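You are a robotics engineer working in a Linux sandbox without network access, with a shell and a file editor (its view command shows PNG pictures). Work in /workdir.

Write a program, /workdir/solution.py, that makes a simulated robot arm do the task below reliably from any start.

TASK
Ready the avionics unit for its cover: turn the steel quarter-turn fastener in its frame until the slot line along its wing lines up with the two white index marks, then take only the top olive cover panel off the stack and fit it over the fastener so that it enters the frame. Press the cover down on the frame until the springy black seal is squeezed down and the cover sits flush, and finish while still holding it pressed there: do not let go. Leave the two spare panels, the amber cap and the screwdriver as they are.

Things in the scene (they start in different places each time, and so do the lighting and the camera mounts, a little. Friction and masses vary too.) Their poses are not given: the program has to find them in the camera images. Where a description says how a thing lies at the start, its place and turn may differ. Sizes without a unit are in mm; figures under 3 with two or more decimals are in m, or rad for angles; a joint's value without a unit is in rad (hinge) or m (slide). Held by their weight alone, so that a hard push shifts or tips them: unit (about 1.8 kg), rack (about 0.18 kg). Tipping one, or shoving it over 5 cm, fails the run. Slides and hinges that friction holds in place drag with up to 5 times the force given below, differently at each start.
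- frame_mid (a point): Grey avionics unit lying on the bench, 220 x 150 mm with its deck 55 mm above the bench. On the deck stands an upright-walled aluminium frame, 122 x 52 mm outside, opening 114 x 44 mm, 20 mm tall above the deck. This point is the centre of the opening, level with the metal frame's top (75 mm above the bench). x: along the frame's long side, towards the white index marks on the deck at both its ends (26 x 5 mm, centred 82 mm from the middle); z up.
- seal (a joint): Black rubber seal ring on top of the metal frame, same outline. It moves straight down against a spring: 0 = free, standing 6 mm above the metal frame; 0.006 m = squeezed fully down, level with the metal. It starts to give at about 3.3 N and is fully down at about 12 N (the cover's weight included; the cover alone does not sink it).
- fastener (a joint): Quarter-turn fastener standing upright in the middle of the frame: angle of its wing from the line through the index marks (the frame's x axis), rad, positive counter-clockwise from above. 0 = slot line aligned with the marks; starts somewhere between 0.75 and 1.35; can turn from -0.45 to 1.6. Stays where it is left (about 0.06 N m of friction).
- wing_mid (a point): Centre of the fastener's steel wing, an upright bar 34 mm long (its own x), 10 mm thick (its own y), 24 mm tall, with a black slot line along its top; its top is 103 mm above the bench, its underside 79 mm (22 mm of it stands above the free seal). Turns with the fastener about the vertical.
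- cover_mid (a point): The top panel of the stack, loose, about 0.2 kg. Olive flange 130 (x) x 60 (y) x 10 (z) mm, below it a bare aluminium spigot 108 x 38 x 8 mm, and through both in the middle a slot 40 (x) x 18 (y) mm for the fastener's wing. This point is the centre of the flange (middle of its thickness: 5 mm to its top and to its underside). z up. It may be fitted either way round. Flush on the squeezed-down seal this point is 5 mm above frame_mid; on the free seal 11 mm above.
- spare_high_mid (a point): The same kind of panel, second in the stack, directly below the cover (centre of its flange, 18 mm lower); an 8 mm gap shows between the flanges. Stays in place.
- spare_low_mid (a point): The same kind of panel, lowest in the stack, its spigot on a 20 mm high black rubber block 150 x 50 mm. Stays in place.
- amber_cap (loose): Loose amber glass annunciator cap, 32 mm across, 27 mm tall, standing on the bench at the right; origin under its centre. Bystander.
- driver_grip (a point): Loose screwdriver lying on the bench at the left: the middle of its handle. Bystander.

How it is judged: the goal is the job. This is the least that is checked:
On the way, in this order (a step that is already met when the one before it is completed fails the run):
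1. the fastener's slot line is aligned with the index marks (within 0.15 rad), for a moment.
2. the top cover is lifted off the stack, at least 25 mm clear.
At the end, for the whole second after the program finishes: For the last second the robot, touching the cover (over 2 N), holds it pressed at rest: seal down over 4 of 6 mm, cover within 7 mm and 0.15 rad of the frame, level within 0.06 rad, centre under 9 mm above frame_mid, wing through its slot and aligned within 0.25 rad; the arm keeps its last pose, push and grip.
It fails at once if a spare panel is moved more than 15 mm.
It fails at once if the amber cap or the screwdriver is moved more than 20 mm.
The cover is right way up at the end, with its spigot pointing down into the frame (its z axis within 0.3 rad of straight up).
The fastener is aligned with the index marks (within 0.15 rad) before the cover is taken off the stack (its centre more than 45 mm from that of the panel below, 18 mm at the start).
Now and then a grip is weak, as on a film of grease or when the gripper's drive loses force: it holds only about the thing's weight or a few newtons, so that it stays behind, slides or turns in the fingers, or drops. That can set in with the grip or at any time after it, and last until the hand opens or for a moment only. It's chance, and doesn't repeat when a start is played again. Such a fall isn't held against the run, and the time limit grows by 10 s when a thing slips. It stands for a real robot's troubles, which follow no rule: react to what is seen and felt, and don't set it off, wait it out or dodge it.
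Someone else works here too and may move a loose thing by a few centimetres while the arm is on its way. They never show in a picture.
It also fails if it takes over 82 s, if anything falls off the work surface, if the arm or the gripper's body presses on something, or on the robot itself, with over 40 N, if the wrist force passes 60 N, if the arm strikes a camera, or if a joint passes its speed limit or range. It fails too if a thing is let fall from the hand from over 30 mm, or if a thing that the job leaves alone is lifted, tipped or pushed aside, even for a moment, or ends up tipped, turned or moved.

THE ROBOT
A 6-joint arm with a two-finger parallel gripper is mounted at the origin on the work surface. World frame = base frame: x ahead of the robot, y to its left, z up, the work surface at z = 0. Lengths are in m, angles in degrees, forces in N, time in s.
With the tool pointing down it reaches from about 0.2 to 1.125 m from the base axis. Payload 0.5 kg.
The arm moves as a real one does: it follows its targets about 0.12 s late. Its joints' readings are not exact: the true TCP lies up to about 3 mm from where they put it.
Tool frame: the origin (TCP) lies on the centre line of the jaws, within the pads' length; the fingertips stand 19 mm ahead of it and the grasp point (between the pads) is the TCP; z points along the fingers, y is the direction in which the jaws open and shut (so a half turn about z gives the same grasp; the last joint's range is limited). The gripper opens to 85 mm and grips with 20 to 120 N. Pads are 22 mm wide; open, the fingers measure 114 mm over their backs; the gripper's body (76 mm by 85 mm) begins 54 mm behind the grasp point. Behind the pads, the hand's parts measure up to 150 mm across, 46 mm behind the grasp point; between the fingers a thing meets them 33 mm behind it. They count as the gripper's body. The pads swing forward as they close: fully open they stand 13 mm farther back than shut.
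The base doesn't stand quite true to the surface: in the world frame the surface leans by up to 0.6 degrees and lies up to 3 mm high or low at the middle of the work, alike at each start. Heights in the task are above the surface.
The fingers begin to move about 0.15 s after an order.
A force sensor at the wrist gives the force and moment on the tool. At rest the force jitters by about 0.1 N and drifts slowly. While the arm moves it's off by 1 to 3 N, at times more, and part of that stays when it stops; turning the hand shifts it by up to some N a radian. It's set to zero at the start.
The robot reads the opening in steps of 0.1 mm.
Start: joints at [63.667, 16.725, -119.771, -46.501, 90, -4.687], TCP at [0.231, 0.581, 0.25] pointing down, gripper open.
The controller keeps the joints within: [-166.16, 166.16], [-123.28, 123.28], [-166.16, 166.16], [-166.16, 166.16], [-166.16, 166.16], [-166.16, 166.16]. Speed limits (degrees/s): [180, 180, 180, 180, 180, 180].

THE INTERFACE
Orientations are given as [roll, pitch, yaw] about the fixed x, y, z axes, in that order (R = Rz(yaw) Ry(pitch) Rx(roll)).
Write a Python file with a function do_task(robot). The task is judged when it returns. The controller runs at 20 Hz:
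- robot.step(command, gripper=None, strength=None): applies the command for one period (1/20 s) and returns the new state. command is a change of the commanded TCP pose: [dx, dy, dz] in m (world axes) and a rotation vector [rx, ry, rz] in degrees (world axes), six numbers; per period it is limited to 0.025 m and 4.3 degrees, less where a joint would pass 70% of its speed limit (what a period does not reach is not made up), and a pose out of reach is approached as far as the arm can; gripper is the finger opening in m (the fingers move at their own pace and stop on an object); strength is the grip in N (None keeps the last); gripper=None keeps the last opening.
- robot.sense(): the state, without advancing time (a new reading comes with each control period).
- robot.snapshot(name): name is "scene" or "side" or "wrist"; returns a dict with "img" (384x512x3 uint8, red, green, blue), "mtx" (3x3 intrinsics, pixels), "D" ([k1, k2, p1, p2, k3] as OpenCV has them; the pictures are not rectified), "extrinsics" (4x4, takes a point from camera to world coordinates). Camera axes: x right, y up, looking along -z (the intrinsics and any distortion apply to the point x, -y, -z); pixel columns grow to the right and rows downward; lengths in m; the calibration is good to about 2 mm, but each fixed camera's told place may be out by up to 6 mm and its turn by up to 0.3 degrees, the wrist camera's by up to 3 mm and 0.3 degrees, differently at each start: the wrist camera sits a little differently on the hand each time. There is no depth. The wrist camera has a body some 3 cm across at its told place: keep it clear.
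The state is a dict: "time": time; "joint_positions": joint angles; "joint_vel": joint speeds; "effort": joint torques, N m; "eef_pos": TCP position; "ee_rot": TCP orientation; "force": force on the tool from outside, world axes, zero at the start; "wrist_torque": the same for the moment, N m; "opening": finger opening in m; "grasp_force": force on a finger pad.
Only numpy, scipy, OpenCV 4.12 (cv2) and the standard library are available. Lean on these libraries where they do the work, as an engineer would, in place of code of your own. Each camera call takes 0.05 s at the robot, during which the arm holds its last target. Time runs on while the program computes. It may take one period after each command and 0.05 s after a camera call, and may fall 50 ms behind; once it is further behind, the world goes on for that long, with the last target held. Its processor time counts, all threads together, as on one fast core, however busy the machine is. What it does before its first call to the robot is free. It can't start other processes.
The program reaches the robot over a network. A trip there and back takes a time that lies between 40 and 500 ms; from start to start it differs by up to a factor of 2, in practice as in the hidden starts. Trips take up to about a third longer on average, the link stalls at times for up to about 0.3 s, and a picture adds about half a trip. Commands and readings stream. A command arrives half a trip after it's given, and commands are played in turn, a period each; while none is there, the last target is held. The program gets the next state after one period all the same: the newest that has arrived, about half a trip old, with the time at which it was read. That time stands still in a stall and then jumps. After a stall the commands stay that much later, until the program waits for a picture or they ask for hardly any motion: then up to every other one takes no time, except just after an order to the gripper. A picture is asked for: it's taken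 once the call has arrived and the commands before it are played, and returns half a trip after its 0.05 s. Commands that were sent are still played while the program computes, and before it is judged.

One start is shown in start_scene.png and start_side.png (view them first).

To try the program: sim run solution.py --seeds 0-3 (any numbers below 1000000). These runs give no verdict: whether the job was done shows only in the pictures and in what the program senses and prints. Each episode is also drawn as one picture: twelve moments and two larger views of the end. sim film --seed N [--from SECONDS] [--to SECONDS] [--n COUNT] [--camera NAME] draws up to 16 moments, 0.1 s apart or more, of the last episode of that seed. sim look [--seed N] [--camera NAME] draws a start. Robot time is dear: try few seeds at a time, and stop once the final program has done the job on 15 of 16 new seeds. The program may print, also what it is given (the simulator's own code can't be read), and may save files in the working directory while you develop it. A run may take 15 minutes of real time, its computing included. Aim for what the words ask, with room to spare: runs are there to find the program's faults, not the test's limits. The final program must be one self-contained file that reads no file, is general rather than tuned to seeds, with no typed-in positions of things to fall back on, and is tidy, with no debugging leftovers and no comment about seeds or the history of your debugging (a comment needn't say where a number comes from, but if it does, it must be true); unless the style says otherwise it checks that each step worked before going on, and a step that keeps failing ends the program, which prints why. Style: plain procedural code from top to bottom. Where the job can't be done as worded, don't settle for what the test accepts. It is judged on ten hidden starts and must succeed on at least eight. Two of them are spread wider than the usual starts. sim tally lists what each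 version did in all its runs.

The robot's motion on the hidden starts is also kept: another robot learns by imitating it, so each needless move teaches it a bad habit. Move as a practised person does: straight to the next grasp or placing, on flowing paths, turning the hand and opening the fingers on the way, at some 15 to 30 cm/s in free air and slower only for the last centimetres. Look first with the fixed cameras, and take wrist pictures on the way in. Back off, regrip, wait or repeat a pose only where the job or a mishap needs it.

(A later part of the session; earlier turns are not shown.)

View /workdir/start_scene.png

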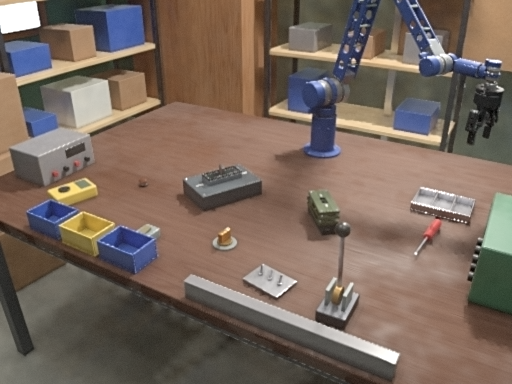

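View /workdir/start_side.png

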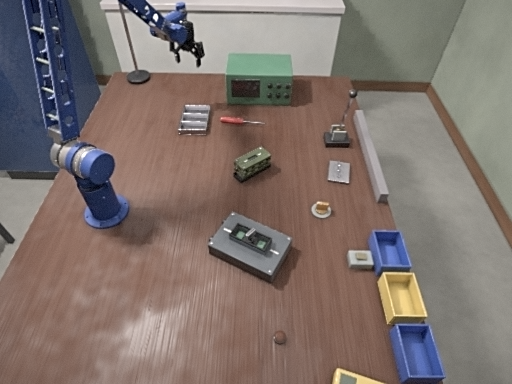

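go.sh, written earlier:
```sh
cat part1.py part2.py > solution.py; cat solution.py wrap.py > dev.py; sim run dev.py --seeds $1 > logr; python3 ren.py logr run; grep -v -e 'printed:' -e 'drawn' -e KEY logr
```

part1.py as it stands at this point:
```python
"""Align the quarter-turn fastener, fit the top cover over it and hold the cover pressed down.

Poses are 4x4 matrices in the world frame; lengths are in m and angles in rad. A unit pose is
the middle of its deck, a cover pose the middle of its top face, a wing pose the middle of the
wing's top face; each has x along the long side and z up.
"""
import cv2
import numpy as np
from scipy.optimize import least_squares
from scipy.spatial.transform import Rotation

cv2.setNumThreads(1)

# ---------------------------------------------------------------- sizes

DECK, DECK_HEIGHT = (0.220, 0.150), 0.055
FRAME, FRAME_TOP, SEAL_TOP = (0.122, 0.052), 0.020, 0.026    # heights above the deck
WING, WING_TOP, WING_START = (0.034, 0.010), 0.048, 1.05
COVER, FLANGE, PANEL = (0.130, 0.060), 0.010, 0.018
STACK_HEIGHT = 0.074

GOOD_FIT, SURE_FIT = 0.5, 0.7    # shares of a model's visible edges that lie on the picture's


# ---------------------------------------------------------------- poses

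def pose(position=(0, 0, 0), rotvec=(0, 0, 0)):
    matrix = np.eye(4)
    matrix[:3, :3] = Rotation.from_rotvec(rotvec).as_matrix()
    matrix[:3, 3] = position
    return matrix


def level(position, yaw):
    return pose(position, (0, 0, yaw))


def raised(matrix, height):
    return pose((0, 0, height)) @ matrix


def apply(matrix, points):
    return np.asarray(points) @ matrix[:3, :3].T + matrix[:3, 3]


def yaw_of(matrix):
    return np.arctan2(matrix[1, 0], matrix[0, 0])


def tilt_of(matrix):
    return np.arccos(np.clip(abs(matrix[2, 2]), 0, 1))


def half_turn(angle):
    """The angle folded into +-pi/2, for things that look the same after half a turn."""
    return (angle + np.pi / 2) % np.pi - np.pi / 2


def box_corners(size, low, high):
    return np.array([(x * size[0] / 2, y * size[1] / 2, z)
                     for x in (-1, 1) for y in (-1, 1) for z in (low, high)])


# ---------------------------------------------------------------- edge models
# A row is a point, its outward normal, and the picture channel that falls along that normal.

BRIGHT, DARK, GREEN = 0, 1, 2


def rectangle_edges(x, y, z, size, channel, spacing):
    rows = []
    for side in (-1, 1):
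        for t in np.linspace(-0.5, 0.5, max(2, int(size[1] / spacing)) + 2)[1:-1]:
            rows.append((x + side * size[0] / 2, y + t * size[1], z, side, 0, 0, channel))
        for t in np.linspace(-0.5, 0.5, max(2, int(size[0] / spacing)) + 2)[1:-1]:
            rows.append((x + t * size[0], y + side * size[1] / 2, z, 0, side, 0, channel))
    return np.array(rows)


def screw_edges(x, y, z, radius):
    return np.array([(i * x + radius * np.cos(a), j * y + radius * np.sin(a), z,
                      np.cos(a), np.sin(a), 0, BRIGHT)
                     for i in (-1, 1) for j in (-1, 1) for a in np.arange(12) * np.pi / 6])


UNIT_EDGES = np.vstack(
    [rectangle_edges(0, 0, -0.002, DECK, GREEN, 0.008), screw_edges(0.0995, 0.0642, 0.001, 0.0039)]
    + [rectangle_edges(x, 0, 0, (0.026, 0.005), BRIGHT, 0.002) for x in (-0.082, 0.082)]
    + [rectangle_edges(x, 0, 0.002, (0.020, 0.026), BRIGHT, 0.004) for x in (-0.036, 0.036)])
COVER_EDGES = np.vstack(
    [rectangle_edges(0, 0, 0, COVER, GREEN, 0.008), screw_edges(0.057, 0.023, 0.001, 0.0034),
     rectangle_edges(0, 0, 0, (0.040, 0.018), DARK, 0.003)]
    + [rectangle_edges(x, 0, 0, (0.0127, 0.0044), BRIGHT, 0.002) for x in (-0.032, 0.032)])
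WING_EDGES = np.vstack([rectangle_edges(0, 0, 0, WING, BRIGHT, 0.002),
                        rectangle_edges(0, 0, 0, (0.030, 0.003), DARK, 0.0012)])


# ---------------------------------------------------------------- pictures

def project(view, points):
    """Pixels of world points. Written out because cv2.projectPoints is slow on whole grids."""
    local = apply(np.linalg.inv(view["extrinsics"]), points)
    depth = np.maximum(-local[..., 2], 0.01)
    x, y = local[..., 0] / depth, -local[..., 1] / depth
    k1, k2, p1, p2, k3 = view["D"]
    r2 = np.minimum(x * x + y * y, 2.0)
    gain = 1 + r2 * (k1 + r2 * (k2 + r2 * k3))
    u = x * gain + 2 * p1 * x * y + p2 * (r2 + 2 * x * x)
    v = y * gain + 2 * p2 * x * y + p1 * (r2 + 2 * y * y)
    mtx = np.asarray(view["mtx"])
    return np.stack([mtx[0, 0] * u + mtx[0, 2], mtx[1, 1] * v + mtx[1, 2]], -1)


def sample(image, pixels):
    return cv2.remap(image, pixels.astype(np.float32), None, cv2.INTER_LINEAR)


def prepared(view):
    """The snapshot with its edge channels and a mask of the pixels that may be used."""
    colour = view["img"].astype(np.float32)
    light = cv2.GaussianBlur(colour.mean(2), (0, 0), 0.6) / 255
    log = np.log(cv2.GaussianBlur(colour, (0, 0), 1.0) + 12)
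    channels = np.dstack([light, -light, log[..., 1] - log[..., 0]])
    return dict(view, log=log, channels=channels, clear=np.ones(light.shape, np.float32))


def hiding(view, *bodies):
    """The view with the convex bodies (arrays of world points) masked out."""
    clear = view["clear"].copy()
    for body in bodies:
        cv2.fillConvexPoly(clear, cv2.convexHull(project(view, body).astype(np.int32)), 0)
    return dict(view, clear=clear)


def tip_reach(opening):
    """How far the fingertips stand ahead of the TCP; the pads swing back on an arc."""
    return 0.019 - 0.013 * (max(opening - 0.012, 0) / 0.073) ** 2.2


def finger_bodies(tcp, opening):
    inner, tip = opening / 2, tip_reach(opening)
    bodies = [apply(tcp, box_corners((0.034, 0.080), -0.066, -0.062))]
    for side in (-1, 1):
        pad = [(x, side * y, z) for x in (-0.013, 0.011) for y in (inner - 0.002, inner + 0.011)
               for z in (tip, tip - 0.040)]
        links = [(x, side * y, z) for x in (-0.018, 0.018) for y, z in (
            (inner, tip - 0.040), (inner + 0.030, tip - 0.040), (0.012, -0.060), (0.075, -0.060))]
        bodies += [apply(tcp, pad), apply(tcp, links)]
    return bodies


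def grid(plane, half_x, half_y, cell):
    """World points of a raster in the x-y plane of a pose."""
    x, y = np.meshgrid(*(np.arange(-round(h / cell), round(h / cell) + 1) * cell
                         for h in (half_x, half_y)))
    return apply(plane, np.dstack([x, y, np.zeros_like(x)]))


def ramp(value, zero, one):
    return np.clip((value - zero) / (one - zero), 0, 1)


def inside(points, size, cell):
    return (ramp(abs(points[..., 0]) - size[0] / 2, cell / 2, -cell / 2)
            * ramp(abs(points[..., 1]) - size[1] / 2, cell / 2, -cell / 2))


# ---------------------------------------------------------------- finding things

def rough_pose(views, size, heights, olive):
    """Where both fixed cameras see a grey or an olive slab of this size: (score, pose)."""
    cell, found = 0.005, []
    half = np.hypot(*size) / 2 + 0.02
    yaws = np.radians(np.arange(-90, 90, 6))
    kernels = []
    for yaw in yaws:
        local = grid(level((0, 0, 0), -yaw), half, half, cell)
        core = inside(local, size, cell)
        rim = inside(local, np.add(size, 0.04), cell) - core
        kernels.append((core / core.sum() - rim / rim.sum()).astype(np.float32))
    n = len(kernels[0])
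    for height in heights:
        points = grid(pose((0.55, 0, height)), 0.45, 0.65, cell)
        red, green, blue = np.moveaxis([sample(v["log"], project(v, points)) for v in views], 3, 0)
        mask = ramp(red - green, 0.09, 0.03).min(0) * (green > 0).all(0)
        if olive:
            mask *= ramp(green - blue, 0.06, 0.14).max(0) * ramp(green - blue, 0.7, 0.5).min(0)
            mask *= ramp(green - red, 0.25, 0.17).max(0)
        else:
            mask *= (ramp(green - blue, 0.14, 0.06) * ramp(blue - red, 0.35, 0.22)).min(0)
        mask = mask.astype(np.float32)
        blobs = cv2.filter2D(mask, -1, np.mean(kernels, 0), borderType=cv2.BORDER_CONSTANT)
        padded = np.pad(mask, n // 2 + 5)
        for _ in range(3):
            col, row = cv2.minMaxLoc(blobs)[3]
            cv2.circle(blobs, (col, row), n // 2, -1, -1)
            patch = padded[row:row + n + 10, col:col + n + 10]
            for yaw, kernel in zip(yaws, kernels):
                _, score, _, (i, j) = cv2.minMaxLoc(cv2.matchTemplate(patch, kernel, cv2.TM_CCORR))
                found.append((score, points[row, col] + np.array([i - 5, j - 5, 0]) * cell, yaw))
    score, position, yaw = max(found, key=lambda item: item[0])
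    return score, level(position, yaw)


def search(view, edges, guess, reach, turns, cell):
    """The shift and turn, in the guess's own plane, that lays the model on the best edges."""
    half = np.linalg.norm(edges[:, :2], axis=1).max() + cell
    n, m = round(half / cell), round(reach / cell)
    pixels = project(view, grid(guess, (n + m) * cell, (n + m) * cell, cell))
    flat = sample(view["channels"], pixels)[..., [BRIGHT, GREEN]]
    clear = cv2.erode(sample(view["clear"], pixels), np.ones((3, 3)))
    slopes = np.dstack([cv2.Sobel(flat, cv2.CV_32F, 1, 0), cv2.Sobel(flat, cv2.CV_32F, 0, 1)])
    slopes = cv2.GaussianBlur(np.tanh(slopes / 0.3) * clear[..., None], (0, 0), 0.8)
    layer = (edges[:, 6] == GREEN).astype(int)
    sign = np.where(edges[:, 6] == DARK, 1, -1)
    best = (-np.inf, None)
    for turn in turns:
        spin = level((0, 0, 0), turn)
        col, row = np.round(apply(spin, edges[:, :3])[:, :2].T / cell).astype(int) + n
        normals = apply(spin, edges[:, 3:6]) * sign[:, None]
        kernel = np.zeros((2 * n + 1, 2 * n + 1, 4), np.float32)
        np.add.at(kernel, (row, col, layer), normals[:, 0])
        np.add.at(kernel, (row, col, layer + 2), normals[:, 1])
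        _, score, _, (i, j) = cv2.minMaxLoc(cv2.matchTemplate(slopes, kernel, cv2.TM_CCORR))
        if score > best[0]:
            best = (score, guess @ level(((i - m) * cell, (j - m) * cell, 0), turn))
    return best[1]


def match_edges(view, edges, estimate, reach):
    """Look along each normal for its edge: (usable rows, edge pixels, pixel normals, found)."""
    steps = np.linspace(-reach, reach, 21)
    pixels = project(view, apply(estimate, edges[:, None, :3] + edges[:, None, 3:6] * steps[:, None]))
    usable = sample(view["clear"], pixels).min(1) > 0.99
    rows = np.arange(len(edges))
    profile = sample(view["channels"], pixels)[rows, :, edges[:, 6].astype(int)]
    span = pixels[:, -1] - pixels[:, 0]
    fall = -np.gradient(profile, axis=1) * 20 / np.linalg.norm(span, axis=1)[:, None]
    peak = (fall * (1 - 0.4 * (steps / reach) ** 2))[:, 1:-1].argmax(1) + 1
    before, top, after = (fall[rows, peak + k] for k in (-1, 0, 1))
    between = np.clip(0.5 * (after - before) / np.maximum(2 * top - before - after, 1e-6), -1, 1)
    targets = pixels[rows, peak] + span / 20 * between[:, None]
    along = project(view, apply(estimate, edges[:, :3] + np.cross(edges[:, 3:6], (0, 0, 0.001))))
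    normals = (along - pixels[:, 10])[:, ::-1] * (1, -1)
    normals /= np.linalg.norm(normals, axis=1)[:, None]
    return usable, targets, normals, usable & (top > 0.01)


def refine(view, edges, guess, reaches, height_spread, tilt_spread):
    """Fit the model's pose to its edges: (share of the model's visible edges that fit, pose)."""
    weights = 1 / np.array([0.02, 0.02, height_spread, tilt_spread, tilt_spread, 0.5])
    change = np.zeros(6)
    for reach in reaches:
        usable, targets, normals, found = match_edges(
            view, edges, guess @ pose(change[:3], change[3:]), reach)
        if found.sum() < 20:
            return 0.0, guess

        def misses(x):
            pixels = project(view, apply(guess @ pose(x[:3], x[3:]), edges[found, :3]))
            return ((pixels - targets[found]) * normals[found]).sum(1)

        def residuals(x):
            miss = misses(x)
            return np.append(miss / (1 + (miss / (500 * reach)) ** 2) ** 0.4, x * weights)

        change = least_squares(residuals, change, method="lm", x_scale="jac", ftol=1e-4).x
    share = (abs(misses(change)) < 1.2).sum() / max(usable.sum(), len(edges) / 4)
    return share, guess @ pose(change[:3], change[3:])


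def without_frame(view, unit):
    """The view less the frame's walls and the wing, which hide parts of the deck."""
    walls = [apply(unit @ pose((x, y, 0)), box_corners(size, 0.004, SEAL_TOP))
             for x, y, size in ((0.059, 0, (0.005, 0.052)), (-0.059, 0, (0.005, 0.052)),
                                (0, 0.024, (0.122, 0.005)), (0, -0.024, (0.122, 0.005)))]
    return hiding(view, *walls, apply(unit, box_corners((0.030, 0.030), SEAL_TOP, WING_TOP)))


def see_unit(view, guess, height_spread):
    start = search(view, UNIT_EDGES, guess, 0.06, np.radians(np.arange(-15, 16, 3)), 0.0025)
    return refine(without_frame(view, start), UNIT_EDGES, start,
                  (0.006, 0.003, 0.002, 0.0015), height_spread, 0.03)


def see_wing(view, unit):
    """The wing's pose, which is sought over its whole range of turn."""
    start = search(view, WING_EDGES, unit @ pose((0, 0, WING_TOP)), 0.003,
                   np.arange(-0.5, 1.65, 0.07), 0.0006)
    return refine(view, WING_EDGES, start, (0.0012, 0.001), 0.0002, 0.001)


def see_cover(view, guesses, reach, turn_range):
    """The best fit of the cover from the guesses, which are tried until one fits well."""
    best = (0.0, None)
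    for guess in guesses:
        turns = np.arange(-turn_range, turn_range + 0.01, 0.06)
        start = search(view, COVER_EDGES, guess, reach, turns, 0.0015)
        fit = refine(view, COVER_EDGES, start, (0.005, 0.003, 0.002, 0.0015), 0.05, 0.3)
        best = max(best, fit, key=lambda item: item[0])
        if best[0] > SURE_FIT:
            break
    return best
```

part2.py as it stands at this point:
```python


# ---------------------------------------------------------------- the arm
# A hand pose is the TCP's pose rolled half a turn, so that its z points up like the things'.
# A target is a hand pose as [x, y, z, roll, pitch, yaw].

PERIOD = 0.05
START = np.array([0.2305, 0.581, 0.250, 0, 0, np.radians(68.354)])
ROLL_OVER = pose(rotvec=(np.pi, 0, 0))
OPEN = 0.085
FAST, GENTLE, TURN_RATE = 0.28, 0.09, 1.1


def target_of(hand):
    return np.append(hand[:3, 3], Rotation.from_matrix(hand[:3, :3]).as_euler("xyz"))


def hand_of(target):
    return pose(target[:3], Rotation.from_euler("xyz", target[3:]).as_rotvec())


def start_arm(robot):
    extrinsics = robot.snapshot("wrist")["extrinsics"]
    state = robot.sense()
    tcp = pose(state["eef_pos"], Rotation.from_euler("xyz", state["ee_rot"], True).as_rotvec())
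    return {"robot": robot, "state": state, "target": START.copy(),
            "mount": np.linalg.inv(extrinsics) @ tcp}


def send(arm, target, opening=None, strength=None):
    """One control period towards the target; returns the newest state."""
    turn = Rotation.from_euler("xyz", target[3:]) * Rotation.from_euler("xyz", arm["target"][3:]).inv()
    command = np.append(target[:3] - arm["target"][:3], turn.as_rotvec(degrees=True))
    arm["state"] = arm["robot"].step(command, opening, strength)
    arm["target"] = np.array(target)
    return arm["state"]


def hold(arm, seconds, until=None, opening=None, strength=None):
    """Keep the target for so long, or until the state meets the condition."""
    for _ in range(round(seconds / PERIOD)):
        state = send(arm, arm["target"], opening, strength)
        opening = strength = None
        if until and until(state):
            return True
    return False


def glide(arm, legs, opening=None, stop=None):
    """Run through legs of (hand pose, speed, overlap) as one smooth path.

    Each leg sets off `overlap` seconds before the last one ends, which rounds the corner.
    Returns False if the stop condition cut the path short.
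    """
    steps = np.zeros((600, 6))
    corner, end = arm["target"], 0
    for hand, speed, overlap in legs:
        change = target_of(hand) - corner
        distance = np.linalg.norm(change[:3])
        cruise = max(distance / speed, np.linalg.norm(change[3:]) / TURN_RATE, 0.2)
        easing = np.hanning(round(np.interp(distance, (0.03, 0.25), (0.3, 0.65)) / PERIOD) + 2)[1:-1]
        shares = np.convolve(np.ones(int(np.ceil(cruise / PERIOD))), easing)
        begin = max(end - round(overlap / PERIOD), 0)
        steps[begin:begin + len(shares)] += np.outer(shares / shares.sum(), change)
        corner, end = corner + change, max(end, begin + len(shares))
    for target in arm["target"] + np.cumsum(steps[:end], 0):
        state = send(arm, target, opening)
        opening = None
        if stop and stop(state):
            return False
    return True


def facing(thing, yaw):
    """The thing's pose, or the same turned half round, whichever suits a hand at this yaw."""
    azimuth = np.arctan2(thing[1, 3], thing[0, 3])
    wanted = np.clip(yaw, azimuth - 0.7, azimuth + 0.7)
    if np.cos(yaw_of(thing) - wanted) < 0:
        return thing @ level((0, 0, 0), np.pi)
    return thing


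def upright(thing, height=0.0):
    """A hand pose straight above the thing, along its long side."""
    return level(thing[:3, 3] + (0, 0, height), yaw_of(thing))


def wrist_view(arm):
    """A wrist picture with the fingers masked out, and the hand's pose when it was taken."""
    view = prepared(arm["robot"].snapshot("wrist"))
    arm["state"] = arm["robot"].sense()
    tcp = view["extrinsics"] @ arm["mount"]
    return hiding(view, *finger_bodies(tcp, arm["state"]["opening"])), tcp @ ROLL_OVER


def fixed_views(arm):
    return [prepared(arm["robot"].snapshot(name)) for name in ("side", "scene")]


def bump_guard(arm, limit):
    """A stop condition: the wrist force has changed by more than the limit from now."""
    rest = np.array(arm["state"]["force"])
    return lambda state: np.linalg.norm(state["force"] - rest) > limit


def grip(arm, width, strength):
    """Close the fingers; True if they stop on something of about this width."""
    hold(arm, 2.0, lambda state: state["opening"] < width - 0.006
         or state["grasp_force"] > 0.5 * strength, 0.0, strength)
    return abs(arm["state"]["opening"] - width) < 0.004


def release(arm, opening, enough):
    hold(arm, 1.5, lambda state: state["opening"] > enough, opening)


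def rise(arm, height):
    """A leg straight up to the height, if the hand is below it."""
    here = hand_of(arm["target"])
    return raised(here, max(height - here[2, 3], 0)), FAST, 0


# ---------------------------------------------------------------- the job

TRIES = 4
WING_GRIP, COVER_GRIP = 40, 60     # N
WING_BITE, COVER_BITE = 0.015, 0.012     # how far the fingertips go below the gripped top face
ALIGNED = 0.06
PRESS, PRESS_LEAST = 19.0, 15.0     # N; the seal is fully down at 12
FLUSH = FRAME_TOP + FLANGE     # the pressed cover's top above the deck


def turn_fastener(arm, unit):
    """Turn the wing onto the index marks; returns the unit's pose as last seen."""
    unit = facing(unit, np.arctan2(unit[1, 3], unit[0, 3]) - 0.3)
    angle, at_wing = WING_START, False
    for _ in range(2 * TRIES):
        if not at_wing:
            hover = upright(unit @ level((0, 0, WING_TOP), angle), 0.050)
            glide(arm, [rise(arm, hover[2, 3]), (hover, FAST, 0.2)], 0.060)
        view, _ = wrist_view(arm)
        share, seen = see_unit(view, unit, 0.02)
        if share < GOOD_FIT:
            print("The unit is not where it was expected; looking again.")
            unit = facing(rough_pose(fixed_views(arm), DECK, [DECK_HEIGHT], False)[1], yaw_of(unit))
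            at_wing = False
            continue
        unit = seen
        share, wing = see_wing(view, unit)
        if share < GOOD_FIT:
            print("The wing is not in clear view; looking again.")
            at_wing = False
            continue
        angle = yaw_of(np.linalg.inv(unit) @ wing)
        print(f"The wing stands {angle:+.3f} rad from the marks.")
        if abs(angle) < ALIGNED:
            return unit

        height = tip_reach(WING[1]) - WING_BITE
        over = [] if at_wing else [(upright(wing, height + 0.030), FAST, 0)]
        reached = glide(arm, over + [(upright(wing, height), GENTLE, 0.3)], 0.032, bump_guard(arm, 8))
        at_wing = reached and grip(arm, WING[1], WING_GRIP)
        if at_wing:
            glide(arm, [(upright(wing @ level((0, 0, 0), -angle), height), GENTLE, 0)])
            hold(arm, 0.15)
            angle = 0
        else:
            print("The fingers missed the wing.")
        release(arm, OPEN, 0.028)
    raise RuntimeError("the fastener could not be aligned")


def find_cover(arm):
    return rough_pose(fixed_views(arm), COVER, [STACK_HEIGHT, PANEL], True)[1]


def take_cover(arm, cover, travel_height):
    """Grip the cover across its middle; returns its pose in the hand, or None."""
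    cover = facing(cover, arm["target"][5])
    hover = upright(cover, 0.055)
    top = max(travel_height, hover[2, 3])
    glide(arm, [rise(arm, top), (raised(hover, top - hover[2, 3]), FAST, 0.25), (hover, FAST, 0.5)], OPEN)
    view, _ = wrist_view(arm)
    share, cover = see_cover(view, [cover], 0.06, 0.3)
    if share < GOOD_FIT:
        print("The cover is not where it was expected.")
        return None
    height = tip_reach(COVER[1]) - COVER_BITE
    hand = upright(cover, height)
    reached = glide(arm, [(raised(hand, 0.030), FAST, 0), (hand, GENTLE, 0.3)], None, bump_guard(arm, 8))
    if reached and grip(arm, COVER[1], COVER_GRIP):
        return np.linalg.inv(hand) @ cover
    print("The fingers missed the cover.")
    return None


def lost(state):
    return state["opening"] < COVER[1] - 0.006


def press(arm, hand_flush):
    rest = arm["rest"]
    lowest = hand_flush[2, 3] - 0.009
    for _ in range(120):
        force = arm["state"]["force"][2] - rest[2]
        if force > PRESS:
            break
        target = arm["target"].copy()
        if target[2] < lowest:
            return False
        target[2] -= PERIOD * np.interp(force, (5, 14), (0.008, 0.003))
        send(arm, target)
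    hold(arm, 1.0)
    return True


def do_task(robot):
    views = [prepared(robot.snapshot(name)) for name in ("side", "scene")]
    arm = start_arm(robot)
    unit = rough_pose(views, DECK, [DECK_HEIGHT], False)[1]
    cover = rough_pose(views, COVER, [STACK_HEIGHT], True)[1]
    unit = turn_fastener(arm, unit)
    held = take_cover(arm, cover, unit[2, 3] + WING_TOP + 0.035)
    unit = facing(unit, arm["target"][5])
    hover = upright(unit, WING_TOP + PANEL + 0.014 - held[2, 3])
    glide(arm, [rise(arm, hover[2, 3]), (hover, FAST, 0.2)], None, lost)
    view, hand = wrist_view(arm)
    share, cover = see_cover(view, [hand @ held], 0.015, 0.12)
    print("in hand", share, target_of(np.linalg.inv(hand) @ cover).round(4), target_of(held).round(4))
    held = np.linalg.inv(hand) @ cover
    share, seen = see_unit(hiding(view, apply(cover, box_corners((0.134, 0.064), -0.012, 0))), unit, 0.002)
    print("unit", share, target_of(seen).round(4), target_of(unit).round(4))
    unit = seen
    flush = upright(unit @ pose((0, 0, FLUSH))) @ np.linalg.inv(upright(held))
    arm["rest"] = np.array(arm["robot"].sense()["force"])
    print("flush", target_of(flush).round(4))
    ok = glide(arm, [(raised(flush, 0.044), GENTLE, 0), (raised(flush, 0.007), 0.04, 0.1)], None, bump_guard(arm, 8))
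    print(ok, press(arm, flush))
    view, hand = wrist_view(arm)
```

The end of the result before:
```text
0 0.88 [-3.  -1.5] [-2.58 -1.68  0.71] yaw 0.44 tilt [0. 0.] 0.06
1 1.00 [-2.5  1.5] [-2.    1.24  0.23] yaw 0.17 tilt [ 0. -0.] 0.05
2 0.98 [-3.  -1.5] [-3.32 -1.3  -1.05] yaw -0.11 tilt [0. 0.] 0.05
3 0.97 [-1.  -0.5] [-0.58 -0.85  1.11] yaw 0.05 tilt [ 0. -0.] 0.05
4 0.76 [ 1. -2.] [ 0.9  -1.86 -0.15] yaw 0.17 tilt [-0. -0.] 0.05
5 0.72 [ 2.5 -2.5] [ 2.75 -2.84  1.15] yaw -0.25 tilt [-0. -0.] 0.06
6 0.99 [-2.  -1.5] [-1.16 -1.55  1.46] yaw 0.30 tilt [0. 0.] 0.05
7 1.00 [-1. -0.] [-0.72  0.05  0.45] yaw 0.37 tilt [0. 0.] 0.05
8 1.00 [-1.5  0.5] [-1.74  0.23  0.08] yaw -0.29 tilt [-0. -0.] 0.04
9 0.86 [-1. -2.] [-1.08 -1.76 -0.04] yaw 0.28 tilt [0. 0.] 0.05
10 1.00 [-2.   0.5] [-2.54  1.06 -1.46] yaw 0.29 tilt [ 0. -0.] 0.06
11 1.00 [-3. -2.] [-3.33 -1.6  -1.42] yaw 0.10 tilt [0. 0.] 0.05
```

```bash
cd /workdir; python3 - <<'E'
import pickle,numpy as np
np.set_printoptions(precision=1,suppress=True,linewidth=200,floatmode='fixed',sign=' ')
for s,a,b in ((0,14.4,16.3),(0,10.1,11.2)):
  d=pickle.load(open(f'/workdir/d/run{s}.pkl','rb'))
  for c,g,st in d['log']:
    if a<st['time']<b: print('%.2f'%st['time'],c[:3]*1e3,st['eef_pos']*1e3,np.array([(st['ee_rot'][0]%360)-180,st['ee_rot'][1]]),st['joint_vel'][:4],st['effort'][:4])
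  print(d['log'][-1][2]['ee_rot'])
E
```

```text
14.43 [ 514.7  243.9  135.2] [ 514.2  243.8  135.7] [ 0.0  0.0] [-0.0  0.4  0.3  0.1] [ 3.1 -9.4 10.1 -1.0]
14.49 [ 514.7  243.9  135.0] [ 514.3  243.8  135.6] [ 0.0  0.0] [-0.0  0.2  0.3  0.1] [ 3.0 -9.3 10.1 -1.0]
14.53 [ 514.8  244.1  134.4] [ 514.4  243.8  135.6] [ 0.0  0.0] [ 0.1  0.2  0.2 -0.0] [ 3.0 -9.3 10.1 -1.0]
14.58 [ 515.0  244.3  133.5] [ 514.5  243.8  135.6] [-0.0  0.0] [-0.0  0.1  0.1 -0.0] [ 2.9 -9.3 10.1 -1.0]
14.64 [ 515.2  244.6  132.5] [ 514.5  243.9  135.5] [ 0.0  0.0] [-0.0  0.1  0.1  0.0] [ 2.9 -9.2 10.1 -1.0]
14.69 [ 515.3  244.8  131.7] [ 514.6  243.9  135.5] [-0.0  0.0] [-0.0  0.1  0.1 -0.2] [ 3.0 -9.0 10.1 -1.1]
14.74 [ 515.4  245.0  131.1] [ 514.6  243.9  135.4] [-0.0  0.0] [ 0.0  0.6  0.1  0.1] [ 3.2 -8.5 10.1 -1.3]
14.78 [ 515.5  245.0  130.8] [ 514.6  243.9  135.1] [-0.0  0.0] [ 0.0  1.0  0.2  0.0] [ 3.4 -8.3 10.1 -1.6]
14.84 [ 515.5  245.1  130.3] [ 514.5  243.8  134.2] [-0.1  0.1] [ 0.1  2.0  0.1  0.1] [ 4.0 -8.2 10.0 -2.6]
14.88 [ 515.5  245.1  129.3] [ 514.5  243.8  133.4] [-0.1  0.1] [-0.0  2.5  0.1 -0.7] [ 4.4 -8.6 10.0 -3.3]
14.93 [ 515.5  245.1  127.8] [ 514.6  243.9  132.4] [-0.2  0.1] [-0.0  2.5  0.1 -3.2] [ 4.9 -9.4 10.2 -3.2]
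14.99 [ 515.5  245.1  126.0] [ 515.1  244.0  131.6] [-0.1  0.1] [ 0.1  2.0  0.2 -2.2] [ 5.3 -9.9 10.0 -3.1]
15.04 [ 515.5  245.1  124.0] [ 515.3  244.1  131.0] [-0.1  0.1] [ 0.1  1.5  0.1 -1.9] [ 5.5 -9.7 10.0 -3.1]
15.09 [ 515.5  245.1  122.1] [ 515.5  244.2  130.6] [-0.1  0.1] [ 0.5  1.5 -0.0 -2.2] [ 4.5 -9.0  9.8 -3.1]
15.13 [ 515.5  245.1  120.1] [ 515.6  244.5  130.2] [-0.1  0.0] [ 0.5  1.9 -0.0 -3.3] [ 4.4 -8.2  9.5 -3.2]
15.18 [ 515.5  245.1  118.2] [ 515.9  244.8  129.5] [-0.0 -0.0] [ 0.4  2.6  0.0 -3.6] [ 4.3 -8.3  8.9 -3.1]
15.24 [ 515.5  245.1  116.2] [ 516.3  245.1  128.3] [ 0.0 -0.0] [ 0.2  3.7  0.1 -4.6] [ 4.3 -7.9  8.0 -3.2]
15.29 [ 515.5  245.1  114.3] [ 516.7  245.3  126.9] [ 0.1 -0.1] [ 0.1  4.5  0.0 -5.4] [ 4.3 -8.3  7.1 -3.2]
15.32 [ 515.5  245.1  112.3] [ 516.9  245.5  125.8] [ 0.1 -0.1] [ 0.1  4.8 -0.0 -5.6] [ 4.3 -8.6  6.4 -3.2]
15.38 [ 515.5  245.1  110.4] [ 517.4  245.7  123.8] [ 0.1 -0.1] [ 0.0  5.1  0.0 -5.8] [ 4.4 -9.0  5.1 -3.2]
15.44 [ 515.5  245.1  108.4] [ 517.9  245.9  121.8] [ 0.2 -0.2] [ 0.1  5.0  0.1 -5.9] [ 4.4 -9.2  3.7 -3.2]
15.49 [ 515.5  245.1  106.5] [ 518.3  246.0  120.0] [ 0.2 -0.2] [ 0.0  5.1 -0.1 -5.9] [ 4.4 -9.3  2.6 -3.2]
15.53 [ 515.5  245.1  104.5] [ 518.4  246.1  118.7] [ 0.2 -0.2] [ 0.1  5.0 -1.2 -6.1] [ 4.4 -9.2  2.5 -3.1]
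15.58 [ 515.5  245.1  102.6] [ 517.9  245.9  116.2] [ 0.2 -0.2] [ 0.0  5.0 -1.8 -5.5] [ 4.3 -9.3  2.9 -3.1]
15.64 [ 515.5  245.1  100.6] [ 517.3  245.7  113.5] [ 0.1 -0.1] [-0.1  5.1 -1.9 -5.7] [ 4.3 -9.5  3.1 -3.2]
15.69 [ 515.5  245.1   98.7] [ 516.8  245.5  111.3] [ 0.1 -0.1] [-0.0  5.1 -1.6 -6.1] [ 4.3 -9.5  3.1 -3.2]
15.74 [ 515.5  245.1   96.8] [ 516.5  245.4  109.2] [ 0.0 -0.1] [-0.0  5.1 -1.3 -5.9] [ 4.3 -9.6  3.0 -3.2]
15.79 [ 515.5  245.1   95.3] [ 516.2  245.3  107.1] [ 0.0 -0.1] [-0.0  5.1 -1.1 -5.6] [ 4.2 -9.6  2.9 -3.2]
15.84 [ 515.5  245.1   94.4] [ 516.0  245.2  105.1] [ 0.0 -0.0] [-0.0  5.0 -1.0 -5.7] [ 4.2 -9.6  2.9 -3.2]
15.89 [ 515.5  245.1   93.9] [ 515.9  245.2  103.1] [ 0.0 -0.0] [ 0.0  5.0 -0.8 -5.7] [ 4.2 -9.7  2.8 -3.2]
15.94 [ 515.5  245.1   93.8] [ 515.8  245.1  101.1] [ 0.0 -0.0] [-0.0  5.0 -0.8 -5.6] [ 4.2 -9.8  2.7 -3.2]
15.99 [ 515.5  245.1   93.4] [ 515.8  245.1   99.2] [ 0.0 -0.0] [ 0.0  4.9 -0.7 -5.3] [  4.1 -10.2   2.7  -3.1]
16.04 [ 515.5  245.1   93.0] [ 515.6  245.1   97.3] [-0.0 -0.0] [ 0.0  4.3 -0.6 -4.7] [  4.1 -10.9   2.7  -3.1]
16.08 [ 515.5  245.1   92.6] [ 515.6  245.0   96.0] [-0.0 -0.0] [-0.0  3.5 -0.5 -3.6] [  4.1 -11.5   2.7  -3.1]
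16.13 [ 515.5  245.1   92.2] [ 515.5  245.0   94.9] [-0.0  0.0] [-0.0  2.3 -0.3 -2.3] [  4.1 -11.8   2.7  -3.1]
16.19 [ 515.5  245.1   91.8] [ 515.4  245.0   94.2] [-0.0  0.0] [-0.0  1.0 -0.2 -1.4] [  4.0 -11.3   2.6  -3.1]
16.23 [ 515.5  245.1   91.4] [ 515.5  245.0   93.9] [-0.0  0.0] [-0.0  0.7 -0.1 -1.2] [  4.0 -10.7   2.6  -3.1]
16.29 [ 515.5  245.1   91.0] [ 515.6  245.0   93.7] [-0.0 -0.0] [-0.1  0.7 -0.1 -1.1] [  4.0 -10.3   2.5  -3.1]
[-179.7   -0.3  -27.9]
10.12 [ 440.0 -200.0  128.6] [ 439.8 -199.9  129.7] [ 0.0 -0.0] [-0.1  0.6  0.1 -0.4] [-3.4 -5.5  8.2 -2.8]
10.18 [ 440.1 -199.9  127.1] [ 439.8 -199.9  129.5] [ 0.0 -0.0] [ 0.0  0.4  0.1 -0.0] [-3.3 -5.5  8.2 -2.8]
10.22 [ 440.1 -199.7  123.7] [ 439.8 -199.9  129.4] [ 0.0  0.0] [ 0.0  0.3  0.1 -0.4] [-3.3 -5.5  8.2 -2.8]
10.28 [ 440.3 -199.5  118.3] [ 439.9 -200.0  129.3] [ 0.0  0.0] [-0.0  0.3  0.1 -0.2] [-3.3 -5.4  8.2 -2.8]
10.32 [ 440.4 -199.1  111.3] [ 439.9 -200.0  129.3] [ 0.0  0.0] [ 0.0  0.3  0.0 -0.4] [-3.2 -4.8  8.1 -2.9]
10.38 [ 440.6 -198.9  103.9] [ 440.0 -200.1  129.1] [ 0.0 -0.0] [ 0.0  1.6  0.0 -2.6] [-3.0 -3.0  7.8 -2.9]
10.43 [ 440.7 -198.7   97.2] [ 440.4 -200.3  128.5] [-0.0 -0.1] [ 0.0  3.9 -0.0 -5.7] [-2.5 -0.9  6.9 -3.0]
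10.47 [ 440.7 -198.6   91.6] [ 441.1 -200.7  127.0] [-0.1 -0.2] [  0.0   8.6   0.1 -11.5] [-1.7  2.2  5.1 -3.1]
10.53 [ 440.7 -198.6   87.0] [ 442.2 -201.3  124.1] [-0.1 -0.3] [  0.0  14.6  -0.0 -18.0] [-0.5  3.4  2.6 -3.1]
10.57 [ 440.7 -198.6   82.7] [ 443.6 -202.2  119.5] [-0.2 -0.5] [ -0.0  19.7  -0.4 -23.2] [ 0.4  1.6  0.7 -3.0]
10.62 [ 440.7 -198.6   78.6] [ 444.4 -202.6  113.2] [-0.2 -0.6] [ -0.0  22.5  -2.0 -24.4] [ 1.0 -1.6  0.7 -2.9]
10.68 [ 440.7 -198.6   75.3] [ 444.4 -202.6  106.1] [-0.2 -0.5] [ -0.1  22.6  -2.6 -23.5] [ 1.2 -5.1  1.0 -2.9]
10.72 [ 440.7 -198.6   73.2] [ 444.2 -202.5  100.4] [-0.1 -0.4] [ -0.0  21.0  -2.4 -21.5] [ 1.2 -7.1  1.1 -2.9]
10.78 [ 440.7 -198.6   72.2] [ 443.9 -202.4   93.4] [-0.1 -0.4] [  0.0  17.8  -1.8 -18.8] [ 1.1 -7.8  1.0 -3.0]
10.81 [ 440.7 -198.6   72.0] [ 443.9 -202.3   89.9] [-0.1 -0.3] [  0.0  16.4  -1.4 -17.5] [ 1.0 -7.4  0.8 -2.9]
10.87 [ 440.7 -198.6   72.0] [ 443.7 -202.2   84.4] [-0.1 -0.3] [  0.0  14.4  -1.8 -15.5] [ 1.7 -7.6  0.2 -2.9]
10.93 [ 440.7 -198.6   72.0] [ 443.1 -201.9   79.6] [-0.1 -0.3] [ -0.1  11.9  -2.1 -12.1] [ 2.6 -9.2  0.2 -2.8]
10.97 [ 440.7 -198.6   72.0] [ 442.5 -201.5   76.8] [-0.0 -0.2] [ 0.0  9.4 -1.9 -9.2] [  3.3 -10.5   0.3  -2.8]
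11.03 [ 440.7 -198.6   72.0] [ 441.7 -201.0   73.9] [-0.0 -0.1] [-0.0  5.1 -1.4 -5.0] [  4.2 -11.2   0.4  -2.8]
11.06 [ 440.7 -198.6   72.0] [ 441.4 -200.8   73.0] [-0.0 -0.0] [-0.1  2.9 -1.2 -3.4] [  4.7 -10.6   0.4  -2.9]
11.11 [ 440.7 -198.6   72.0] [ 441.0 -200.6   72.4] [-0.0 -0.0] [-0.0  0.9 -0.7 -1.6] [ 5.5 -9.4  0.3 -2.8]
11.18 [ 440.7 -198.6   72.0] [ 440.9 -200.3   72.3] [-0.0 -0.0] [ 0.6 -0.0 -0.4 -0.4] [ 4.5 -9.1  0.1 -2.8]
[-179.7   -0.3  -27.9]
```

```bash
cd /workdir; python3 - <<'E'
s=open('part1.py').read()
s=s.replace("BRIGHT, DARK, GREEN = 0, 1, 2","BRIGHT, DARK, GREY, OLIVE = 0, 1, 2, 3")
s=s.replace("DECK, GREEN,","DECK, GREY,").replace("COVER, GREEN,","COVER, OLIVE,")
s=s.replace("""    channels = np.dstack([light, -light, log[..., 1] - log[..., 0]])
""","""    red, green, blue = cv2.split(log)
    channels = np.dstack([light, -light, green - red, green - (red + blue) / 2])
""")
s=s.replace("""    flat = sample(view["channels"], pixels)[..., [BRIGHT, GREEN]]""","""    flat = sample(view["channels"], pixels)[..., [BRIGHT, int(edges[:, 6].max())]]""")
s=s.replace("(edges[:, 6] == GREEN)","(edges[:, 6] > DARK)")
s=s.replace('''UNIT_EDGES = np''','''def line_edges(lines_mm):
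    rows = []
    for start, end in np.array(lines_mm) / 1000:
        length = np.linalg.norm(end - start)
        normal = (end - start)[::-1] * (1, -1) / length
        rows += [(*point, 0, *normal, 0, DARK) for point in np.linspace(start, end, int(length / 0.0005))]
    return np.array(rows)


UNIT_EDGES = np''')
s=s.replace('''DARK, 0.0012)])
''','''DARK, 0.0012)])
# The open pads' outline as the wrist camera sees it, laid into the plane of the fingertips.
PAD_EDGES = line_edges([((9, 44), (9, 49)), ((-9, 42.8), (7, 42.8)), ((-25, 53.8), (-14, 45.2)),
                        ((9, -49), (9, -43.5)), ((7, -42.8), (-10, -42.8))])
''')
s=s.replace('''def half_turn(angle):
    """The angle folded into +-pi/2, for things that look the same after half a turn."""
    return (angle + np.pi / 2) % np.pi - np.pi / 2
''','''def upright(matrix, height=0.0):
    """The pose with its tilt taken out, raised by the height."""
    return level(matrix[:3, 3] + (0, 0, height), yaw_of(matrix))


def apart(first, second):
    """The distance between two poses as seen from above."""
    return np.linalg.norm(first[:2, 3] - second[:2, 3])
''')
s=s.replace('''def rough_pose(views, size, heights, olive):
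    """Where both fixed cameras see a grey or an olive slab of this size: (score, pose)."""''','''def rough_pose(views, size, heights, colour, away_from=None):
    """Where both fixed cameras see a GREY or OLIVE slab with its top at one of the heights."""''')
s=s.replace("        if olive:\n","        if colour == OLIVE:\n")
s=s.replace("""        mask = mask.astype(np.float32)
""","""        if away_from is not None:
            mask *= 1 - inside(apply(np.linalg.inv(away_from), points), np.add(size, 0.02), cell)
        mask = mask.astype(np.float32)
""")
s=s.replace("""    return score, level(position, yaw)
""","""    if score < 0.15:
        raise RuntimeError(f"the fixed cameras do not show the {'cover' if colour == OLIVE else 'unit'}")
    return level(position, yaw)
""")
s=s[:s.index("def see_cover")]+'''def see_cover(view, guesses, reach, turn_range):
    """The best fit of the cover from the guesses, which are tried until one fits well."""
    turns = np.linspace(-turn_range, turn_range, 2 * round(turn_range / 0.07) + 1)
    share, cover = 0.0, guesses[0]
    for guess in guesses:
        start = search(view, COVER_EDGES, guess, reach, turns, 0.002)
        fit = refine(view, COVER_EDGES, start, (0.006, 0.004, 0.002, 0.0015), 0.05, 0.3)
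        share, cover = max((share, cover), fit, key=lambda item: item[0])
        if share > SURE_FIT:
            break
    if tilt_of(cover) < LEVEL:
        return refine(view, COVER_EDGES, upright(cover), (0.002, 0.0015), 0.05, 0.01)
    return share, cover


def see_loose_cover(view, guess, stack):
    """The cover near the guess, however it lies, or None. A spare panel is never returned."""
    def is_spare(panel):
        return (apart(panel, stack) < 0.045 and tilt_of(panel) < 0.15
                and panel[2, 3] < stack[2, 3] - PANEL / 2)

    share, cover = see_cover(view, [guess], 0.06, 0.3)
    if share > SURE_FIT and not is_spare(cover):
        return cover
    fits = [(share, cover)]
    if apart(guess, stack) < 0.2:
        fits.append(see_cover(view, [stack], 0.05, 0.7))
        share, spare = fits[-1]
        if share > SURE_FIT and is_spare(spare):
            view = hiding(view, apply(spare, box_corners(COVER, -2 * PANEL, 0)))
    for lean in ((0, 0, 0), (0.35, 0, 0), (-0.35, 0, 0), (0, 0.35, 0), (0, -0.35, 0)):
        fits = [fit for fit in fits if not is_spare(fit[1])]
        if any(share > SURE_FIT for share, _ in fits):
            break
        heights = (0.045, 0.080, 0.110) if any(lean) else (PANEL, 0.045, 0.070, 0.095, 0.120)
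        guesses = [level((*guess[:2, 3], z), yaw_of(guess)) @ pose(rotvec=lean) for z in heights]
        fits.append(see_cover(view, guesses, 0.08, np.pi / 2))
    fits = [fit for fit in fits if fit[0] > GOOD_FIT and not is_spare(fit[1])]
    return max(fits, key=lambda item: item[0])[1] if fits else None
'''
s=s.replace("on the picture's\n","on the picture's\nLEVEL = 0.045    # a cover that seems to lean less than this is taken as level\n")
open('part1.py','w').write(s)

s=open('part2.py').read()
s=s[:s.index("# ---------------------------------------------------------------- the job")]
a=s.index("def start_arm"); b=s.index("def send")
s=s[:a]+'''def start_arm(robot):
    """The arm's record, with the wrist camera's place corrected by where it sees the pads."""
    view = prepared(robot.snapshot("wrist"))
    state = robot.sense()
    tcp = pose(state["eef_pos"], Rotation.from_euler("xyz", state["ee_rot"], True).as_rotvec())
    hand = tcp @ ROLL_OVER
    tips = hand @ pose((0, 0, -tip_reach(OPEN)))
    start = search(view, PAD_EDGES, tips, 0.005, [0], 0.0005)
    share, seen = refine(view, PAD_EDGES, start, (0.0015, 0.001), 0.002, 0.0001)
    shift = tips[:3, 3] - seen[:3, 3] if share > GOOD_FIT else np.zeros(3)
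    camera = pose(shift) @ view["extrinsics"]
    return {"robot": robot, "state": state, "target": START.copy(),
            "told_to_camera": np.linalg.inv(view["extrinsics"]) @ camera,
            "camera_to_hand": np.linalg.inv(camera) @ hand}


'''+s[b:]
a=s.index("def upright"); 
s=s[:a]+'''def wrist_view(arm):
    """A wrist picture with the fingers masked out, and the hand's pose when it was taken."""
    view = prepared(arm["robot"].snapshot("wrist"))
    view["extrinsics"] = view["extrinsics"] @ arm["told_to_camera"]
    arm["state"] = arm["robot"].sense()
    hand = view["extrinsics"] @ arm["camera_to_hand"]
    return hiding(view, *finger_bodies(hand @ ROLL_OVER, arm["state"]["opening"])), hand


def fixed_views(robot):
    return [prepared(robot.snapshot(name)) for name in ("side", "scene")]


def bump_guard(arm, limit):
    """A stop condition: the wrist force has changed by more than the limit from now."""
    rest = np.array(arm["state"]["force"])
    return lambda state: np.linalg.norm(state["force"] - rest) > limit


def rise(arm, height):
    """A leg straight up to the height, if the hand is below it."""
    here = hand_of(arm["target"])
    return raised(here, max(height - here[2, 3], 0)), FAST, 0


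def travel(arm, hand, height, opening=None, stop=None):
    """An arc to the hand pose that crosses at no less than the height."""
    top = raised(hand, max(height - hand[2, 3], 0))
    return glide(arm, [rise(arm, top[2, 3]), (top, FAST, 0.2), (hand, FAST, 0.45)], opening, stop)


def reach_down(arm, hand, opening):
    """Line up over the hand pose and go down to it; on a bump, back off and return False."""
    here = hand_of(arm["target"])
    gap = max(here[2, 3] - hand[2, 3], 0)
    legs = [(hand @ pose((0, 0, gap)), FAST, 0), (hand @ pose((0, 0, min(gap, 0.025))), FAST, 0.45),
            (hand, GENTLE, 0.3)]
    if glide(arm, legs, opening, bump_guard(arm, BUMP)):
        return True
    print("The fingers bumped into something.")
    glide(arm, [rise(arm, here[2, 3])])
    return False


def grip(arm, width, strength):
    """Close the fingers softly; True if they stop on something of about this width."""
    for opening in np.arange(min(arm["state"]["opening"], width + 0.014), width - 0.008, -0.003):
        send(arm, arm["target"], opening, strength)
    hold(arm, 1.2, lambda state: state["opening"] < width - 0.005
         or state["grasp_force"] > 0.7 * strength, 0.0)
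    return abs(arm["state"]["opening"] - width) < 0.004


def release(arm, enough):
    """Open the fingers fully, waiting only until they are wide enough to move on."""
    hold(arm, 1.5, lambda state: state["opening"] > enough, OPEN)


# ---------------------------------------------------------------- the job

TRIES = 4
WING_GRIP, COVER_GRIP = 40, 60    # N
WING_BITE, COVER_BITE = 0.015, 0.012    # how far the fingertips go below the gripped top face
ALIGNED = 0.06
PRESS, PRESS_LEAST, PRESS_MOST = 15, 14, 24    # N; the seal is fully down at 12
FLUSH = FRAME_TOP + FLANGE    # the pressed cover's top above the deck


def turn_fastener(arm, unit):
    """Turn the wing onto the index marks; returns the unit's pose as last seen."""
    unit = facing(unit, np.arctan2(unit[1, 3], unit[0, 3]) - 0.3)
    angle, at_wing, gap = WING_START, False, 0.050
    for _ in range(2 * TRIES):
        if not at_wing:
            travel(arm, upright(unit @ level((0, 0, WING_TOP), angle), gap), 0, OPEN)
        view, _ = wrist_view(arm)
        unit_share, seen = see_unit(view, unit, 0.02)
        wing_share, wing = see_wing(view, seen)
        if min(unit_share, wing_share) < GOOD_FIT:
            print("The fastener is not in clear view; looking again from higher up.")
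            if unit_share < GOOD_FIT:
                seen = rough_pose(fixed_views(arm["robot"]), DECK, [DECK_HEIGHT], GREY)
            unit, at_wing, gap = facing(seen, yaw_of(unit)), False, gap + 0.025
            continue
        unit, angle = seen, yaw_of(np.linalg.inv(seen) @ wing)
        print(f"The wing stands {angle:+.3f} rad from the marks.")
        if abs(angle) < ALIGNED:
            return unit

        hand = upright(wing, tip_reach(WING[1]) - WING_BITE)
        at_wing = reach_down(arm, hand, None if at_wing else 0.032) and grip(arm, WING[1], WING_GRIP)
        if at_wing:
            glide(arm, [(hand @ level((0, 0, 0), -angle), GENTLE, 0)], None, bump_guard(arm, 35))
            hold(arm, 0.15)
            angle = 0
        else:
            print("The fingers missed the wing.")
        release(arm, 0.028)
    raise RuntimeError("the fastener could not be aligned")


def clear_of_wing(unit):
    """A hand height at which the open fingers pass over the fastener and the stack."""
    return unit[2, 3] + WING_TOP + 0.035


def in_frame(cover, unit):
    """True if the cover's spigot is inside the frame."""
    local = np.linalg.inv(unit) @ cover
    return (apart(local, pose()) < 0.006 and abs(np.sin(yaw_of(local))) < 0.1
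            and tilt_of(local) < 0.1 and local[2, 3] < SEAL_TOP + FLANGE + 0.004)


def find_cover(arm, guess, stack, unit):
    """Go and look at the cover with open fingers; returns its pose."""
    for _ in range(TRIES):
        guess = facing(guess, arm["target"][5])
        if not (in_frame(guess, unit) and apart(hand_of(arm["target"]), guess) < 0.01):
            hover = upright(guess, 0.055)
            if apart(guess, stack) > 0.01:
                hover[2, 3] = clear_of_wing(unit) + 0.030
            travel(arm, hover, clear_of_wing(unit), OPEN)
        cover = see_loose_cover(wrist_view(arm)[0], guess, stack)
        if cover is not None:
            return facing(cover, arm["target"][5])
        print("The cover is not in view; looking with the fixed cameras.")
        spares = stack if stack[2, 3] != STACK_HEIGHT else None
        guess = rough_pose(fixed_views(arm["robot"]), COVER, [PANEL, STACK_HEIGHT], OLIVE, spares)
    raise RuntimeError("the cover could not be found right way up")


def grip_cover(arm, cover):
    """Grip the cover across its middle; returns its pose in the hand, or None."""
    hand = cover if tilt_of(cover) > LEVEL else upright(cover)
    hand = hand @ pose((0, 0, tip_reach(COVER[1]) - COVER_BITE))
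    if reach_down(arm, hand, 0.078) and grip(arm, COVER[1], COVER_GRIP):
        return np.linalg.inv(hand) @ cover
    print("The fingers missed the cover.")
    return None


def cover_lost(state):
    return state["opening"] < COVER[1] - 0.005


def hand_for(unit, held, height):
    """The hand pose that puts the held cover over the frame, this high above the deck."""
    if tilt_of(held) < LEVEL:
        held = upright(held)
    return upright(unit @ pose((0, 0, height))) @ np.linalg.inv(held)


def see_both(arm, unit, held):
    """The unit's pose and the cover's pose in the hand, from one wrist picture."""
    view, hand = wrist_view(arm)
    guesses = [hand @ held @ pose(rotvec=(0, pitch, 0)) for pitch in (0, 0.25, -0.25, 0.5, -0.5)]
    wing = apply(unit, box_corners(WING, FLUSH, WING_TOP))
    share, cover = see_cover(hiding(view, wing), guesses, 0.02, 0.07)
    if share > GOOD_FIT:
        held = np.linalg.inv(hand) @ cover
    outline = apply(hand @ held, box_corners(np.add(COVER, 0.004), -FLANGE, 0))
    share, seen = see_unit(hiding(view, outline), unit, 0.002)
    return seen if share > GOOD_FIT else unit, held, view, hand


def press(arm, flush, rest):
    """Lower the cover into the frame and push; True once it rests there at the full push."""
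    def push(state):
        return state["force"][2] - rest[2]

    def slid(state):
        return cover_lost(state) or state["eef_pos"][2] < flush[2, 3] - 0.005

    def blocked(state):
        above_seal = state["eef_pos"][2] > flush[2, 3] + 0.009
        return slid(state) or push(state) > (BUMP if above_seal else PRESS)

    gap = arm["target"][2] - flush[2, 3]
    legs = [(raised(flush, gap), GENTLE, 0), (raised(flush, min(gap, 0.007)), 0.045, 0.2),
            (raised(flush, -0.0015), 0.012, 0.3)]
    if gap > 0:
        glide(arm, legs, None, blocked)
    steady = 0
    for _ in range(round(6 / PERIOD)):
        state, target = arm["state"], arm["target"].copy()
        if slid(state) or (blocked(state) and state["eef_pos"][2] > flush[2, 3] + 0.004):
            return False
        steady += 1
        if push(state) < PRESS:
            target[2], steady = target[2] - 0.003 * PERIOD, 0
        elif push(state) > PRESS_MOST:
            target[2], steady = target[2] + 0.002 * PERIOD, 0
        if steady * PERIOD >= 0.3:
            return True
        send(arm, target)
    return False


def fit_cover(arm, unit, held):
    """Bring the held cover into the frame and press it flush.

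    Returns (True if it is now held pressed, the unit's pose, the cover's likely pose).
    """
    for _ in range(TRIES):
        unit = facing(unit, arm["target"][5])
        if not in_frame(hand_of(arm["target"]) @ held, unit):
            # Arriving from above gets the elbow's sticking on reversal over before the wing enters.
            hover = hand_for(unit, held, WING_TOP + PANEL + 0.012)
            travel(arm, hover, hover[2, 3] + 0.030, None, cover_lost)
            if not cover_lost(arm["state"]):
                unit, held, _, _ = see_both(arm, unit, held)
            if cover_lost(arm["state"]):
                print("The cover slipped out of the fingers.")
                return False, unit, level(arm["state"]["eef_pos"], arm["target"][5])
            arm["rest"] = np.array(arm["robot"].sense()["force"])
        flush = hand_for(unit, held, FLUSH)
        pressed = press(arm, flush, arm["rest"])
        if not pressed and arm["state"]["eef_pos"][2] > flush[2, 3] and not cover_lost(arm["state"]):
            print("The cover caught on the way in.")
            glide(arm, [rise(arm, flush[2, 3] + 0.025)])
            continue
        unit, held, view, hand = see_both(arm, unit, held)
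        local = np.linalg.inv(unit) @ hand @ held
        force = arm["robot"].sense()["force"][2] - arm["rest"][2]
        if pressed and force > PRESS_LEAST and in_frame(hand @ held, unit) and local[2, 3] < FLUSH + 0.003:
            angle = yaw_of(np.linalg.inv(unit) @ see_wing(view, unit)[1])
            print(f"Holding the cover with {force:.1f} N: {1000 * (local[2, 3] - FLUSH):+.1f} mm from flush, "
                  f"{1000 * apart(local, pose()):.1f} mm off centre, wing at {angle:+.3f} rad.")
            return True, unit, hand @ held
        print("The cover slid in the fingers.")
        break
    return False, unit, hand_of(arm["target"]) @ held


def ready_unit(robot):
    views = fixed_views(robot)
    arm = start_arm(robot)
    unit = rough_pose(views, DECK, [DECK_HEIGHT], GREY)
    stack = rough_pose(views, COVER, [STACK_HEIGHT], OLIVE)

    unit = turn_fastener(arm, unit)
    cover = stack = find_cover(arm, stack, stack, unit)
    for _ in range(TRIES):
        arm["rest"] = np.array(robot.sense()["force"])
        held = grip_cover(arm, cover)
        if held is not None:
            done, unit, cover = fit_cover(arm, unit, held)
            if done:
                return
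        release(arm, COVER[1] + 0.008)
        cover = find_cover(arm, cover, stack, unit)
    raise RuntimeError("the cover could not be held pressed in the frame")


def do_task(robot):
    try:
        ready_unit(robot)
    except RuntimeError as reason:
        print(f"Stopped: {reason}.")
'''
s=s.replace("FAST, GENTLE, TURN_RATE = 0.28, 0.09, 1.1\n","FAST, GENTLE, TURN_RATE = 0.28, 0.07, 1.1    # m/s, m/s, rad/s\nBUMP = 8    # N\n")
open('part2.py','w').write(s)
E
sh go.sh 2-7
```

```text
seed 2: ran (19.81 s, 0.69 s of it while the program computed)
  peaks (forces smoothed over 0.04 s; joint_speed as a share of its limit): {'wrist_N': 18.33, 'joint_speed': 0.33}; upsets: ['unit was moved 19 mm at 3.5 s']
    The wing stands +1.034 rad from the marks.
    The wing stands +0.017 rad from the marks.
    Holding the cover with 18.9 N: +0.3 mm from flush, 0.6 mm off centre, wing at +0.011 rad.
seed 3: ran (20.85 s, 0.71 s of it while the program computed)
  peaks (forces smoothed over 0.04 s; joint_speed as a share of its limit): {'wrist_N': 16.43, 'joint_speed': 0.32}; upsets: ['unit was moved 25 mm at 3.9 s']
    The wing stands +1.334 rad from the marks.
    The wing stands +0.009 rad from the marks.
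    Holding the cover with 17.4 N: +1.1 mm from flush, 1.1 mm off centre, wing at +0.011 rad.
seed 4: ran (19.04 s, 0.7 s of it while the program computed)
  peaks (forces smoothed over 0.04 s; joint_speed as a share of its limit): {'wrist_N': 18.56, 'joint_speed': 0.33}
    The wing stands +1.309 rad from the marks.
    The wing stands +0.013 rad from the marks.
    Holding the cover with 18.0 N: +0.4 mm from flush, 0.4 mm off centre, wing at +0.007 rad.
seed 5: ran (18.71 s, 0.71 s of it while the program computed)
  peaks (forces smoothed over 0.04 s; joint_speed as a share of its limit): {'wrist_N': 20.25, 'joint_speed': 0.32}
    The wing stands +0.903 rad from the marks.
    The wing stands +0.007 rad from the marks.
    Holding the cover with 20.3 N: +0.2 mm from flush, 0.8 mm off centre, wing at +0.008 rad.
seed 6: ran (18.97 s, 0.67 s of it while the program computed)
  peaks (forces smoothed over 0.04 s; joint_speed as a share of its limit): {'wrist_N': 21.16, 'joint_speed': 0.33}
    The wing stands +0.811 rad from the marks.
    The wing stands +0.008 rad from the marks.
    Holding the cover with 20.7 N: +2.2 mm from flush, 0.4 mm off centre, wing at +0.005 rad.
seed 7: ran (21.14 s, 0.68 s of it while the program computed)
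  peaks (forces smoothed over 0.04 s; joint_speed as a share of its limit): {'wrist_N': 19.86, 'joint_speed': 0.32}
    The wing stands +0.837 rad from the marks.
    The wing stands +0.012 rad from the marks.
    Holding the cover with 19.5 N: +0.1 mm from flush, 0.4 mm off centre, wing at +0.013 rad.
6 run
```

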